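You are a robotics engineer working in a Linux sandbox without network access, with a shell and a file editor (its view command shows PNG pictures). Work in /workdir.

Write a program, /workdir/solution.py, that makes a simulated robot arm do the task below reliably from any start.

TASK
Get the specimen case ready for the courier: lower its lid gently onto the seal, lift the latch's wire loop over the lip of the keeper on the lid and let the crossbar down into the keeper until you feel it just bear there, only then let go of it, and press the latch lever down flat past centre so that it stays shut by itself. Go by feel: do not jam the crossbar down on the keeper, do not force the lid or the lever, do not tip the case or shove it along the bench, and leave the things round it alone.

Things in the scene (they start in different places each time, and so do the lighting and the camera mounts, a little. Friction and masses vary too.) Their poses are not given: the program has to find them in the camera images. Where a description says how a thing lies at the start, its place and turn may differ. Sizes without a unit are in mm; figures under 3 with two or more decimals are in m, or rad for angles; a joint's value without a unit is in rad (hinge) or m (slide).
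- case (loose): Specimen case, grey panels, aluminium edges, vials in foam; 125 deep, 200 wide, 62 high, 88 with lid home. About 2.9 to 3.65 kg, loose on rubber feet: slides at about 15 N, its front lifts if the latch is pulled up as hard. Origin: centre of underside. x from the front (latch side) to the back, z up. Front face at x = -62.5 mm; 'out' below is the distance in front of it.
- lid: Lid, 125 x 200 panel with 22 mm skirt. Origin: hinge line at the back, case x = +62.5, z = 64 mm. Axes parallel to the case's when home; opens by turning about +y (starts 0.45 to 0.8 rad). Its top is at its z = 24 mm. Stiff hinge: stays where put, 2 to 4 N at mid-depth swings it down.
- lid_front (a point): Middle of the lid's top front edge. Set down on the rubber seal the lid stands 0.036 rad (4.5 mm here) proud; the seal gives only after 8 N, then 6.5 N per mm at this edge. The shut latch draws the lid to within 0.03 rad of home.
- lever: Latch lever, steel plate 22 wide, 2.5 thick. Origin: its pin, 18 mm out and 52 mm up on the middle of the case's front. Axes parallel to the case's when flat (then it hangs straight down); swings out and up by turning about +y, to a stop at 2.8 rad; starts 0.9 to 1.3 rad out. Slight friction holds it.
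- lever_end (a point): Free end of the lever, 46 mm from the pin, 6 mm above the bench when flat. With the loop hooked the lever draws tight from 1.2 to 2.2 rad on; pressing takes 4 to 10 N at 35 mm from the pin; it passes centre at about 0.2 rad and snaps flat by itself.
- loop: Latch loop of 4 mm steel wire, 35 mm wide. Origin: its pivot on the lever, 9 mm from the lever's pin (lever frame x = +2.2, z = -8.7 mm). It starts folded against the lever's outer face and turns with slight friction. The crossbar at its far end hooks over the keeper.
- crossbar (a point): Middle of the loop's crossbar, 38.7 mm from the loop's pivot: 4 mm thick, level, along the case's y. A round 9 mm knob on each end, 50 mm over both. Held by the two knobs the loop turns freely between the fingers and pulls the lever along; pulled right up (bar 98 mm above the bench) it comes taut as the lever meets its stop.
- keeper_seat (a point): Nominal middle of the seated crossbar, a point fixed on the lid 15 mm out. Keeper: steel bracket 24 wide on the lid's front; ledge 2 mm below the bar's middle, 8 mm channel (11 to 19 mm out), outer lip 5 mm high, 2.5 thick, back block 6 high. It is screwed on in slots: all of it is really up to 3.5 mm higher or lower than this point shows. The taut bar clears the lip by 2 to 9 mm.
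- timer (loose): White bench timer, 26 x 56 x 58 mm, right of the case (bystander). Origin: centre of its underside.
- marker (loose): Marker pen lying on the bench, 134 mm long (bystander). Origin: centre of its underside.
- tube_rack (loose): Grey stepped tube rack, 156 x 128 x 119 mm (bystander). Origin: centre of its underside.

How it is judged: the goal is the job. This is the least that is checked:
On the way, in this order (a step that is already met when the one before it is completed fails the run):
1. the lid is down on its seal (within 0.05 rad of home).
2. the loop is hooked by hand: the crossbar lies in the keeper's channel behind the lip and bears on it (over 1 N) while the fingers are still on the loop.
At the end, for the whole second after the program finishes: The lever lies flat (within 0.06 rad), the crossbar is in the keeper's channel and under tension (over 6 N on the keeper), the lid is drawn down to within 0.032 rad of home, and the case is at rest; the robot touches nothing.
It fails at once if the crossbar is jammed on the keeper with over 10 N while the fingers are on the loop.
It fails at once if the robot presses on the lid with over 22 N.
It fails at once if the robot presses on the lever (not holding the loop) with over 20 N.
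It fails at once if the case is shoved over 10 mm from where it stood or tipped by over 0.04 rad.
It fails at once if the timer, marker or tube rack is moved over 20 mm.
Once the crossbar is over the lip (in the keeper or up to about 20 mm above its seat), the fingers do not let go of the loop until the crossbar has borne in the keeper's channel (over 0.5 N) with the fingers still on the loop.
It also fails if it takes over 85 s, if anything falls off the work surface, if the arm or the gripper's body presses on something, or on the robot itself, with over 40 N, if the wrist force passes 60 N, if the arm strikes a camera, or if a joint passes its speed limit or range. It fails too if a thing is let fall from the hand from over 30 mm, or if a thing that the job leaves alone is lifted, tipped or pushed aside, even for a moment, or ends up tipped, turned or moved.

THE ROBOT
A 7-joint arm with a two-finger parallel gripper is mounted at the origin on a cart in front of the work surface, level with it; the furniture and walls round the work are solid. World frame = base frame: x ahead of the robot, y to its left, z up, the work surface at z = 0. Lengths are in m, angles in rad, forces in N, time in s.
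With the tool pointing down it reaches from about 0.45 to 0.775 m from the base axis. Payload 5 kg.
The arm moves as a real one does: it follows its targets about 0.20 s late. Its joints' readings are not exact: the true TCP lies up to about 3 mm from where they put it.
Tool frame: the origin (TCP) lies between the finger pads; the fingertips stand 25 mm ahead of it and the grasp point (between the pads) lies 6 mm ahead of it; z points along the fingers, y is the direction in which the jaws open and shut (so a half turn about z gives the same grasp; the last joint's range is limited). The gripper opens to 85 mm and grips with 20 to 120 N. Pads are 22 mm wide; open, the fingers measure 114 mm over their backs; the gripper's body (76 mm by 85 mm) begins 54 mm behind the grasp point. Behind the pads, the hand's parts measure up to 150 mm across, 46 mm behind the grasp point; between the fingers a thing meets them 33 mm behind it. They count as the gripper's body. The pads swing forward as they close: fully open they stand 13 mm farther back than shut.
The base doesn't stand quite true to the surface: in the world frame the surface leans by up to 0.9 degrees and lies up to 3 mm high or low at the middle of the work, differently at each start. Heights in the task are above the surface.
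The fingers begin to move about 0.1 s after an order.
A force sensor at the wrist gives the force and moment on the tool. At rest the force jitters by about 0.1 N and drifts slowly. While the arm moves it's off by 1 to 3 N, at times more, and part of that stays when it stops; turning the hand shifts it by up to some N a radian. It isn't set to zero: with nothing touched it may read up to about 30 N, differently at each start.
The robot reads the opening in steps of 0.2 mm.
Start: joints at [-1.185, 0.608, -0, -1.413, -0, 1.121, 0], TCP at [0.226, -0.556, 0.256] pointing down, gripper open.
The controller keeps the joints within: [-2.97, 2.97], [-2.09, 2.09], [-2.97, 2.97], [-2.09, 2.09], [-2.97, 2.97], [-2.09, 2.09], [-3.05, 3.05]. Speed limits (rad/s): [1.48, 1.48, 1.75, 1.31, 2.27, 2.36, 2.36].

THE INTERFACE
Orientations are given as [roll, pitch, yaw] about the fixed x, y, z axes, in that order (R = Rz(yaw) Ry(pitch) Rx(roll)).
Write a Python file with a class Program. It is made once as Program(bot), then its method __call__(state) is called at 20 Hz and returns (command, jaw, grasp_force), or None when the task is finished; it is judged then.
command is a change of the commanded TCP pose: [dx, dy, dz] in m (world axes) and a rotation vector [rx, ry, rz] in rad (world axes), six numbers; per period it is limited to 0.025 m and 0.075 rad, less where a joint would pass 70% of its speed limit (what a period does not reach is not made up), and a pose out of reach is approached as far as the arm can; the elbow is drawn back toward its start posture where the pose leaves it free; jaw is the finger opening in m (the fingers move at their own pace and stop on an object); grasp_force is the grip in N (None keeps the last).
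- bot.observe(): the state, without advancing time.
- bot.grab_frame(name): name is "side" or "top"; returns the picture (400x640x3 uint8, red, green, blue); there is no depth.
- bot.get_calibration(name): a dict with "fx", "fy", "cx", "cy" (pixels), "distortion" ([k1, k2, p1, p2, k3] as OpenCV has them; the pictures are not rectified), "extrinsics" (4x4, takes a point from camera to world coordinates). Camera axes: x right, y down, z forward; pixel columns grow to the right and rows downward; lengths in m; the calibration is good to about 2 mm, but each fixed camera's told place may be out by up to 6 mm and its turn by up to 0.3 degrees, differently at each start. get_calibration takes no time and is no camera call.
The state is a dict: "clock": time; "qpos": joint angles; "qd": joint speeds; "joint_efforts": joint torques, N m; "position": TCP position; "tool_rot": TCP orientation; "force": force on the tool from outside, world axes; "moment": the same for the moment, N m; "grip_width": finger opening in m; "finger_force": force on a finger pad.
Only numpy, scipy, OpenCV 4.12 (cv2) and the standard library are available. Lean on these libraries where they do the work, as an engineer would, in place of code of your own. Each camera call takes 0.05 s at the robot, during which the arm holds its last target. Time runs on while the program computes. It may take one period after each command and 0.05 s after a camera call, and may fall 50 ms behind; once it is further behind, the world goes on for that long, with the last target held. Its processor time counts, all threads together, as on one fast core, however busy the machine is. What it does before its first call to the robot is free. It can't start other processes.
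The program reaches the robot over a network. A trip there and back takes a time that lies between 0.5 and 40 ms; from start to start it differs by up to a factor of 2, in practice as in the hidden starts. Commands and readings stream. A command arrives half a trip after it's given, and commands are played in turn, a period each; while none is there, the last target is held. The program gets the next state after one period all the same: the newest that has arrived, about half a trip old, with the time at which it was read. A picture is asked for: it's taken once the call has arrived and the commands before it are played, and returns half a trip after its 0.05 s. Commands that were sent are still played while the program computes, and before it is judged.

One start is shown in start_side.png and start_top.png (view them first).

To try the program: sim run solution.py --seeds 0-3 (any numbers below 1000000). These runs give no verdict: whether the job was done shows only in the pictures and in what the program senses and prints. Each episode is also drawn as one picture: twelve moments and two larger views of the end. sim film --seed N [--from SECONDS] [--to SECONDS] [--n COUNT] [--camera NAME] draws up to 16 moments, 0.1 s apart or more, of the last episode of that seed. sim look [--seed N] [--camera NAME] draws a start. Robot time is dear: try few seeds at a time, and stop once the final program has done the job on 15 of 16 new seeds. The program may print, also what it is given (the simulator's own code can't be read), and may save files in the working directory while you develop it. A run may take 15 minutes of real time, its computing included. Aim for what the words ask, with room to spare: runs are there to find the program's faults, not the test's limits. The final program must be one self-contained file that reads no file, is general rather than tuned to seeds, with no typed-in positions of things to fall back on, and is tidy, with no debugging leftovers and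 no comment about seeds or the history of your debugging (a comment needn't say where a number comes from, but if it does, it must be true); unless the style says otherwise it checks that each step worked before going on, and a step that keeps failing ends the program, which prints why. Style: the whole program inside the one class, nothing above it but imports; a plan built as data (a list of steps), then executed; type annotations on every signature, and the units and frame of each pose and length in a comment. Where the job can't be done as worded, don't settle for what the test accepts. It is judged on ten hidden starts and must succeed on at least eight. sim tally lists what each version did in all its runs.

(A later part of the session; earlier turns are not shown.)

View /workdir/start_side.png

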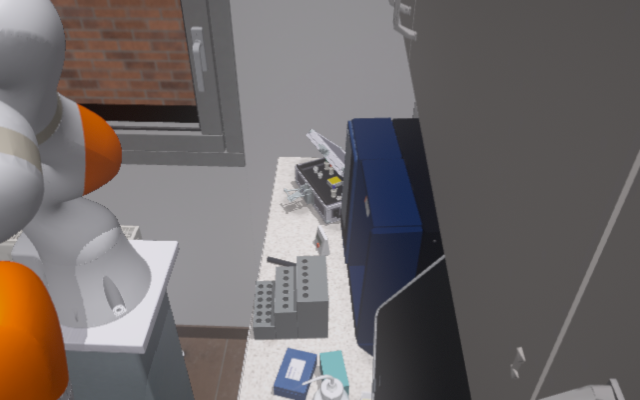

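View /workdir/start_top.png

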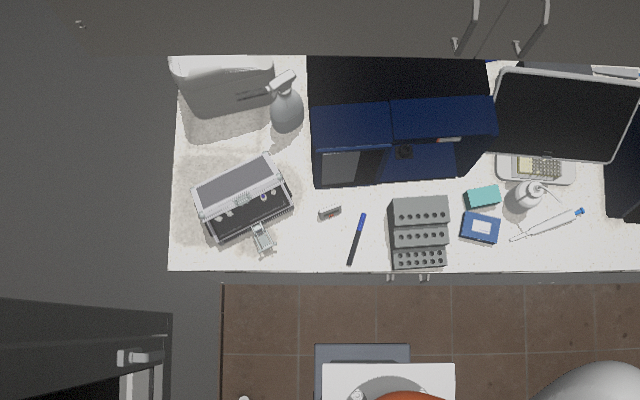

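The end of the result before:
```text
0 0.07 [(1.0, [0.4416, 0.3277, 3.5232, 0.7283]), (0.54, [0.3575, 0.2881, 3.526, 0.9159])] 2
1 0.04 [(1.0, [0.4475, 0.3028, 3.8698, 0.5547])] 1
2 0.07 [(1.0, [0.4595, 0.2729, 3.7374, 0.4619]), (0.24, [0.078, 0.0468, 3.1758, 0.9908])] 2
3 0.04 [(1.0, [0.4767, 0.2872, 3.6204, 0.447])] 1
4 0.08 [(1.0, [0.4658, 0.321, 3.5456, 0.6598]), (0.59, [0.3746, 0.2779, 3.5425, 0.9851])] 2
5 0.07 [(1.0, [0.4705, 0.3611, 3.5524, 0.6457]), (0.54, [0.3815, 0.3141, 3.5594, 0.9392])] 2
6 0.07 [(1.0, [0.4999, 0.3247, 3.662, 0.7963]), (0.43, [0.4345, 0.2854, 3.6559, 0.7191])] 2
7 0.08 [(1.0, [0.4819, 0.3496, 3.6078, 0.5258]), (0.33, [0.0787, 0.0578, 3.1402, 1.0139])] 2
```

```bash
cd /workdir; cat solution.py tail.py > dev.py; sim run dev.py --seeds 0; python3 pl.py logs/0.pkl 4 99 pics/p1.png
```

View /workdir/pics/p1.png

```text
seed 0: ran (37.11 s, 0.05 s of it while the program computed)
  peaks (forces smoothed over 0.04 s; joint_speed as a share of its limit): {'wrist_N': 8.74, 'joint_speed': 0.56}
  printed:
      0.2 s  find the case: front at (0.442, 0.328) m, facing 3.52 rad, lid at 0.73 rad, 100% of edges match
      4.5 s  swing over the case: 0.0 mm off
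     12.8 s  lower the lid: on the seal, +2.9 mm from the expected height
     13.3 s  feel for the keeper FAILED: met 9.2 N on the way
     18.7 s  feel for the keeper: +5.8 mm from the expected depth
     21.5 s  park the crossbar: gave way at 0.5 N
     29.1 s  grip the knobs FAILED: the fingers closed to 46.9 mm
     35.8 s  grip the knobs FAILED: the fingers closed to 46.9 mm
    Stopped: could not grip the knobs in 2 tries.
    log 0
seed 0 drawn, picture: /workdir/pics/film_10_0.png
1 run
```

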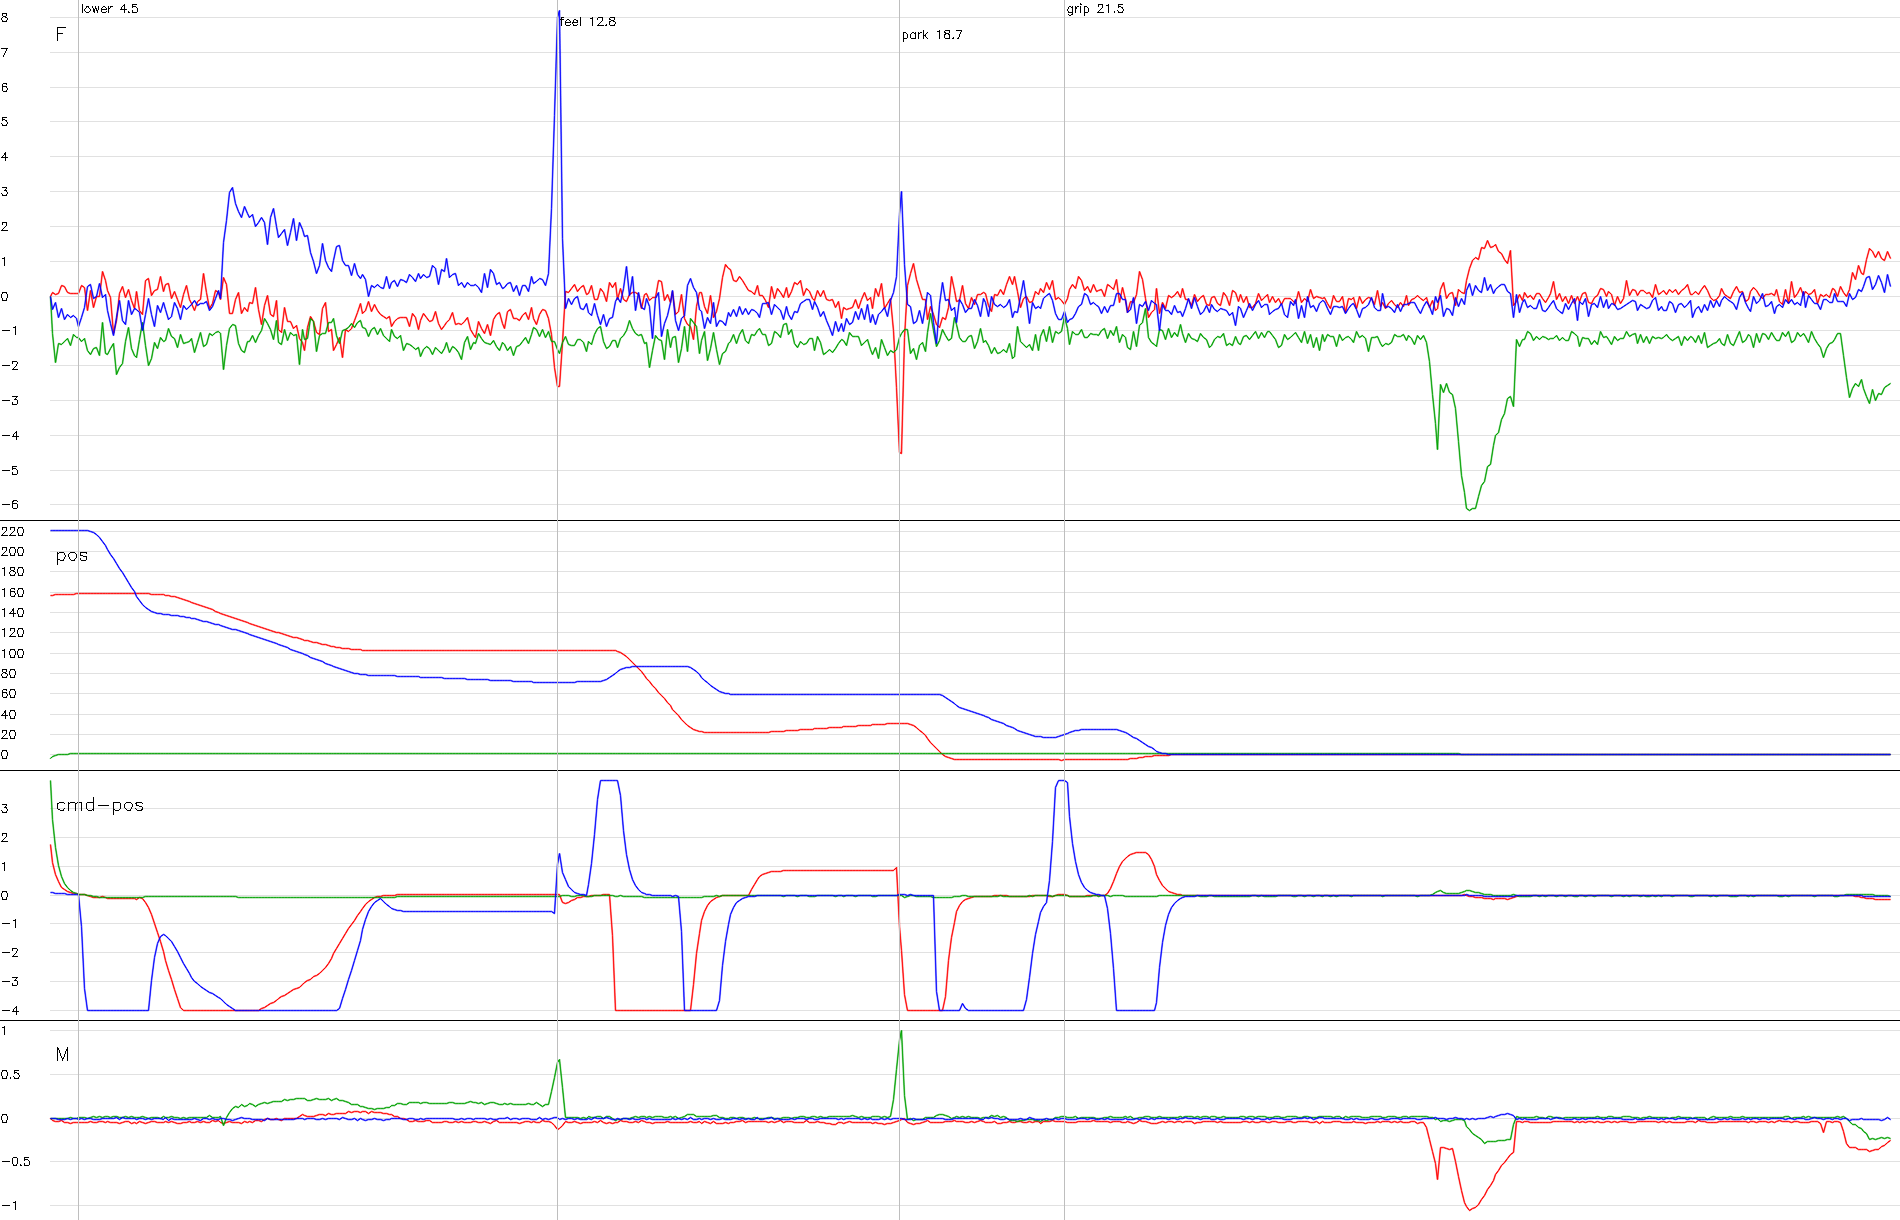

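```bash
cd /workdir; cat > tab.py <<'E'
import pickle,sys,numpy as np
np.set_printoptions(precision=2,suppress=True,linewidth=200,floatmode='fixed')
L=pickle.load(open(f'logs/{sys.argv[1]}.pkl','rb'));n=int(sys.argv[4]) if len(sys.argv)>4 else 1
for l in [l for l in L if float(sys.argv[2])<=l['clock']<=float(sys.argv[3])][::n]:
    print(f"{l['clock']:.2f} {l['tag']} jaw {l['jaw']:.1f} w {l['grip_width']*1e3:.1f} ff {l['finger_force']:.1f} tilt {l['tilt']:.2f}",l['tip'],l['f'])
E
python3 tab.py 0 26.5 29.6; python3 tab.py 0 34 36
```

View /workdir/pics/film_10_0.png

```text
26.53 grip jaw 60.4 w 61.8 ff 0.0 tilt 0.00 [62.78 -0.03 21.02] [0.10 0.24 0.19]
26.58 grip jaw 60.0 w 61.3 ff 0.0 tilt 0.00 [62.78 -0.03 21.02] [ 0.40 -0.06  0.05]
26.63 grip jaw 59.6 w 60.8 ff 0.0 tilt 0.00 [62.78 -0.03 21.02] [ 0.05  0.11 -0.21]
26.68 grip jaw 59.2 w 60.5 ff 0.0 tilt 0.00 [62.78 -0.03 21.03] [0.26 0.04 0.07]
26.73 grip jaw 58.8 w 60.0 ff 0.0 tilt 0.00 [62.78 -0.03 21.03] [0.13 0.14 0.09]
26.78 grip jaw 58.4 w 59.8 ff 0.0 tilt 0.00 [62.78 -0.03 21.02] [0.08 0.49 0.18]
26.83 grip jaw 58.0 w 59.3 ff 0.0 tilt 0.00 [62.78 -0.03 21.03] [0.13 0.12 0.38]
26.88 grip jaw 57.6 w 58.8 ff 0.0 tilt 0.00 [62.78 -0.03 21.03] [0.30 0.11 0.08]
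26.93 grip jaw 57.2 w 58.5 ff 0.0 tilt 0.00 [62.78 -0.03 21.02] [-0.11  0.06  0.01]
26.98 grip jaw 56.8 w 58.0 ff 0.0 tilt 0.00 [62.78 -0.03 21.02] [0.35 0.28 0.02]
27.03 grip jaw 56.4 w 57.8 ff 0.0 tilt 0.00 [62.78 -0.04 21.03] [0.22 0.36 0.49]
27.08 grip jaw 56.0 w 57.3 ff 0.0 tilt 0.00 [62.78 -0.03 21.02] [0.39 0.28 0.10]
27.13 grip jaw 55.6 w 56.8 ff 0.0 tilt 0.00 [62.78 -0.03 21.03] [0.26 0.30 0.11]
27.18 grip jaw 55.2 w 56.5 ff 0.0 tilt 0.00 [62.78 -0.03 21.02] [0.18 0.26 0.06]
27.23 grip jaw 54.8 w 56.0 ff 0.0 tilt 0.00 [62.78 -0.03 21.02] [ 0.29  0.02 -0.06]
27.28 grip jaw 54.4 w 55.6 ff 0.0 tilt 0.00 [62.78 -0.03 21.03] [0.36 0.07 0.17]
27.33 grip jaw 54.0 w 55.3 ff 0.0 tilt 0.00 [62.78 -0.03 21.03] [ 0.23  0.07 -0.03]
27.38 grip jaw 53.6 w 54.8 ff 0.0 tilt 0.00 [62.78 -0.03 21.02] [0.33 0.01 0.19]
27.43 grip jaw 53.2 w 54.6 ff 0.0 tilt 0.00 [62.79 -0.04 21.02] [0.03 0.20 0.18]
27.48 grip jaw 52.8 w 54.1 ff 0.0 tilt 0.00 [62.78 -0.03 21.02] [0.33 0.06 0.21]
27.53 grip jaw 52.4 w 53.6 ff 0.0 tilt 0.00 [62.78 -0.03 21.02] [0.13 0.13 0.24]
27.58 grip jaw 52.0 w 53.3 ff 0.0 tilt 0.00 [62.78 -0.03 21.03] [0.11 0.31 0.23]
27.63 grip jaw 51.6 w 52.8 ff 0.0 tilt 0.00 [62.78 -0.04 21.02] [0.03 0.05 0.07]
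27.68 grip jaw 51.2 w 52.6 ff 0.0 tilt 0.00 [62.78 -0.03 21.02] [ 0.13  0.17 -0.08]
27.73 grip jaw 50.8 w 52.1 ff 0.0 tilt 0.00 [62.78 -0.03 21.03] [0.17 0.06 0.13]
27.78 grip jaw 50.4 w 51.6 ff 0.1 tilt 0.00 [62.78 -0.03 21.02] [0.10 0.25 0.28]
27.83 grip jaw 50.0 w 51.3 ff 0.5 tilt 0.00 [62.79 -0.01 21.02] [0.38 0.80 0.13]
27.88 grip jaw 50.8 w 50.8 ff 0.8 tilt 0.00 [62.79  0.03 21.02] [ 0.18  1.74 -0.11]
27.93 grip jaw 50.8 w 50.6 ff 1.2 tilt 0.00 [62.80  0.08 21.01] [0.45 2.56 0.41]
27.98 grip jaw 50.8 w 50.1 ff 1.6 tilt 0.00 [62.80  0.13 21.01] [0.41 3.33 0.24]
28.03 grip jaw 50.8 w 50.6 ff 0.7 tilt 0.00 [62.79  0.15 21.01] [-0.14  1.46  0.44]
28.08 grip jaw 50.8 w 50.8 ff 0.7 tilt 0.00 [62.78  0.08 21.01] [-0.33  1.69 -0.16]
28.13 grip jaw 50.4 w 50.8 ff 0.8 tilt 0.00 [62.78  0.06 21.01] [0.12 1.44 0.07]
28.18 grip jaw 50.0 w 50.8 ff 0.8 tilt 0.00 [62.78  0.04 21.02] [-0.03  1.70  0.02]
28.23 grip jaw 49.6 w 50.8 ff 0.8 tilt 0.00 [62.78  0.02 21.01] [-0.04  1.75 -0.13]
28.28 grip jaw 49.2 w 50.6 ff 1.1 tilt 0.00 [62.79  0.02 21.01] [0.31 2.14 0.39]
28.33 grip jaw 48.8 w 50.1 ff 1.5 tilt 0.00 [62.80  0.04 21.01] [-0.13  3.10  0.11]
28.38 grip jaw 48.4 w 49.8 ff 1.9 tilt 0.00 [62.80  0.07 21.01] [-0.05  4.07  0.35]
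28.43 grip jaw 48.0 w 49.4 ff 2.4 tilt 0.00 [62.81  0.10 21.00] [-0.02  4.57  0.18]
28.48 grip jaw 47.6 w 49.1 ff 4.2 tilt 0.00 [62.80  0.12 21.00] [-0.40  5.03  0.59]
28.53 grip jaw 47.2 w 48.6 ff 6.9 tilt 0.00 [62.77  0.11 21.01] [-0.76  5.06  0.79]
28.58 grip jaw 46.8 w 48.4 ff 10.2 tilt 0.00 [62.76  0.08 21.01] [-0.98  5.02  0.44]
28.63 grip jaw 40.0 w 47.9 ff 13.9 tilt 0.00 [62.74  0.06 21.02] [-1.05  5.03  0.73]
28.68 grip jaw 40.0 w 47.6 ff 18.0 tilt 0.00 [62.72  0.03 21.02] [-1.01  4.68  0.57]
28.73 grip jaw 40.0 w 47.4 ff 22.4 tilt 0.00 [62.70  0.02 21.03] [-1.34  4.36  0.54]
28.78 grip jaw 40.0 w 46.9 ff 30.7 tilt 0.00 [62.67 -0.00 21.04] [-1.32  4.25  0.95]
28.83 grip jaw 40.0 w 46.9 ff 30.7 tilt 0.00 [62.66 -0.02 21.04] [-1.56  3.81  0.58]
28.88 grip jaw 40.0 w 46.9 ff 30.7 tilt 0.00 [62.67 -0.03 21.04] [-1.36  3.75  0.74]
28.93 grip jaw 40.0 w 46.9 ff 30.7 tilt 0.00 [62.66 -0.04 21.05] [-1.37  3.22  0.49]
28.98 grip jaw 40.0 w 46.9 ff 30.7 tilt 0.00 [62.66 -0.04 21.05] [-1.44  2.92  0.59]
29.03 grip jaw 40.0 w 46.9 ff 30.7 tilt 0.00 [62.66 -0.05 21.05] [-1.24  2.84  0.68]
29.08 grip jaw 40.0 w 46.9 ff 30.7 tilt 0.00 [62.67 -0.05 21.05] [-1.16  2.46  0.75]
29.13 grip jaw 84.0 w 46.9 ff 30.7 tilt 0.00 [62.66 -0.03 21.05] [-0.99  2.28  0.74]
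29.18 grip jaw 84.0 w 46.9 ff 30.7 tilt 0.00 [62.66 -0.01 21.05] [-0.89  1.86  0.54]
29.23 grip jaw 84.0 w 46.9 ff 30.7 tilt 0.00 [62.66  0.00 21.05] [-1.25  1.79  0.49]
29.28 grip jaw 84.0 w 49.1 ff 1.6 tilt 0.00 [62.70  0.03 21.04] [ 0.32  2.07 -0.21]
29.33 grip jaw 84.0 w 56.3 ff 0.0 tilt 0.00 [62.76 -0.02 21.03] [0.20 0.15 0.48]
29.38 grip jaw 84.0 w 63.5 ff 0.0 tilt 0.00 [62.78 -0.04 21.03] [-0.00  0.37 -0.06]
29.43 grip jaw 84.0 w 70.4 ff 0.0 tilt 0.00 [62.78 -0.04 21.03] [0.18 0.16 0.22]
29.48 grip jaw 84.0 w 77.4 ff 0.0 tilt 0.00 [62.78 -0.04 21.02] [-0.07  0.15  0.33]
29.53 grip jaw 84.0 w 83.3 ff 0.0 tilt 0.00 [62.78 -0.04 21.02] [ 0.10 -0.07  0.10]
29.58 grip jaw 84.0 w 84.1 ff 0.0 tilt 0.00 [62.78 -0.04 21.03] [ 0.02 -0.02  0.15]
34.03 grip jaw 53.6 w 54.8 ff 0.0 tilt 0.00 [62.78 -0.04 21.03] [ 0.17 -0.19  0.14]
34.08 grip jaw 53.2 w 54.6 ff 0.0 tilt 0.00 [62.78 -0.03 21.02] [-0.45  0.12  0.24]
34.13 grip jaw 52.8 w 54.1 ff 0.0 tilt 0.00 [62.78 -0.03 21.02] [-0.00  0.06  0.11]
34.18 grip jaw 52.4 w 53.6 ff 0.0 tilt 0.00 [62.78 -0.03 21.03] [-0.13 -0.18  0.17]
34.23 grip jaw 52.0 w 53.3 ff 0.0 tilt 0.00 [62.78 -0.03 21.02] [-0.30 -0.04  0.07]
34.28 grip jaw 51.6 w 52.8 ff 0.0 tilt 0.00 [62.78 -0.03 21.02] [-0.06 -0.13  0.48]
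34.33 grip jaw 51.2 w 52.6 ff 0.0 tilt 0.00 [62.78 -0.03 21.02] [-0.19 -0.05  0.00]
34.38 grip jaw 50.8 w 52.1 ff 0.0 tilt 0.00 [62.78 -0.03 21.03] [-0.08  0.11  0.36]
34.43 grip jaw 50.4 w 51.6 ff 0.0 tilt 0.00 [62.78 -0.03 21.02] [-0.11 -0.20  0.23]
34.48 grip jaw 50.0 w 51.3 ff 0.0 tilt 0.00 [62.78 -0.04 21.03] [-0.24  0.01  0.13]
34.53 grip jaw 50.8 w 50.8 ff 0.0 tilt 0.00 [62.78 -0.03 21.02] [0.16 0.14 0.13]
34.58 grip jaw 50.8 w 50.6 ff 0.0 tilt 0.00 [62.78 -0.03 21.02] [-0.11  0.27 -0.05]
34.63 grip jaw 50.8 w 50.1 ff 0.3 tilt 0.00 [62.78 -0.02 21.02] [-0.03  0.56  0.24]
34.68 grip jaw 50.8 w 50.6 ff 0.0 tilt 0.00 [62.79 -0.01 21.02] [-0.09  0.29  0.24]
34.73 grip jaw 50.8 w 50.8 ff 0.0 tilt 0.00 [62.78 -0.03 21.03] [-0.01  0.14  0.15]
34.78 grip jaw 50.4 w 50.8 ff 0.0 tilt 0.00 [62.78 -0.04 21.02] [-0.27  0.11  0.17]
34.83 grip jaw 50.0 w 50.8 ff 0.0 tilt 0.00 [62.78 -0.04 21.03] [-0.23  0.04  0.43]
34.88 grip jaw 49.6 w 50.8 ff 0.0 tilt 0.00 [62.78 -0.04 21.03] [-0.05 -0.14  0.18]
34.93 grip jaw 49.2 w 50.6 ff 0.0 tilt 0.00 [62.78 -0.03 21.02] [-0.32 -0.13  0.19]
34.98 grip jaw 48.8 w 50.1 ff 0.3 tilt 0.00 [62.78 -0.03 21.03] [-0.14  0.51  0.19]
35.03 grip jaw 48.4 w 49.6 ff 0.6 tilt 0.00 [62.79 -0.00 21.02] [-0.04  1.11  0.04]
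35.08 grip jaw 48.0 w 49.4 ff 1.8 tilt 0.00 [62.79  0.02 21.02] [-0.22  1.70  0.42]
35.13 grip jaw 47.6 w 48.9 ff 4.0 tilt 0.00 [62.77  0.02 21.02] [-0.72  1.45  0.25]
35.18 grip jaw 47.2 w 48.6 ff 6.8 tilt 0.00 [62.76  0.02 21.02] [-0.51  1.30  0.31]
35.23 grip jaw 46.8 w 48.4 ff 10.1 tilt 0.00 [62.75  0.01 21.03] [-0.92  1.39  0.55]
35.28 grip jaw 40.0 w 47.9 ff 13.9 tilt 0.00 [62.73  0.01 21.03] [-0.69  1.19  0.46]
35.33 grip jaw 40.0 w 47.6 ff 17.9 tilt 0.00 [62.72  0.00 21.04] [-0.68  1.44  0.62]
35.38 grip jaw 40.0 w 47.4 ff 22.3 tilt 0.00 [62.70  0.00 21.04] [-1.11  1.66  0.89]
35.43 grip jaw 40.0 w 46.9 ff 30.7 tilt 0.00 [62.67 -0.01 21.05] [-1.43  1.86  0.89]
35.48 grip jaw 40.0 w 46.9 ff 30.7 tilt 0.00 [62.66 -0.01 21.05] [-1.33  1.47  0.53]
35.53 grip jaw 40.0 w 46.9 ff 30.7 tilt 0.00 [62.66 -0.02 21.06] [-1.15  1.77  0.66]
35.58 grip jaw 40.0 w 46.9 ff 30.7 tilt 0.00 [62.66 -0.03 21.06] [-1.32  1.58  0.95]
35.63 grip jaw 40.0 w 46.9 ff 30.7 tilt 0.00 [62.66 -0.04 21.06] [-1.13  1.60  0.74]
35.68 grip jaw 40.0 w 46.9 ff 30.7 tilt 0.00 [62.66 -0.04 21.06] [-1.07  1.41  0.45]
35.73 grip jaw 40.0 w 46.9 ff 30.7 tilt 0.00 [62.66 -0.05 21.06] [-1.32  1.36  0.97]
35.78 grip jaw 40.0 w 46.9 ff 30.7 tilt 0.00 [62.66 -0.04 21.06] [-1.12  1.30  0.62]
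```

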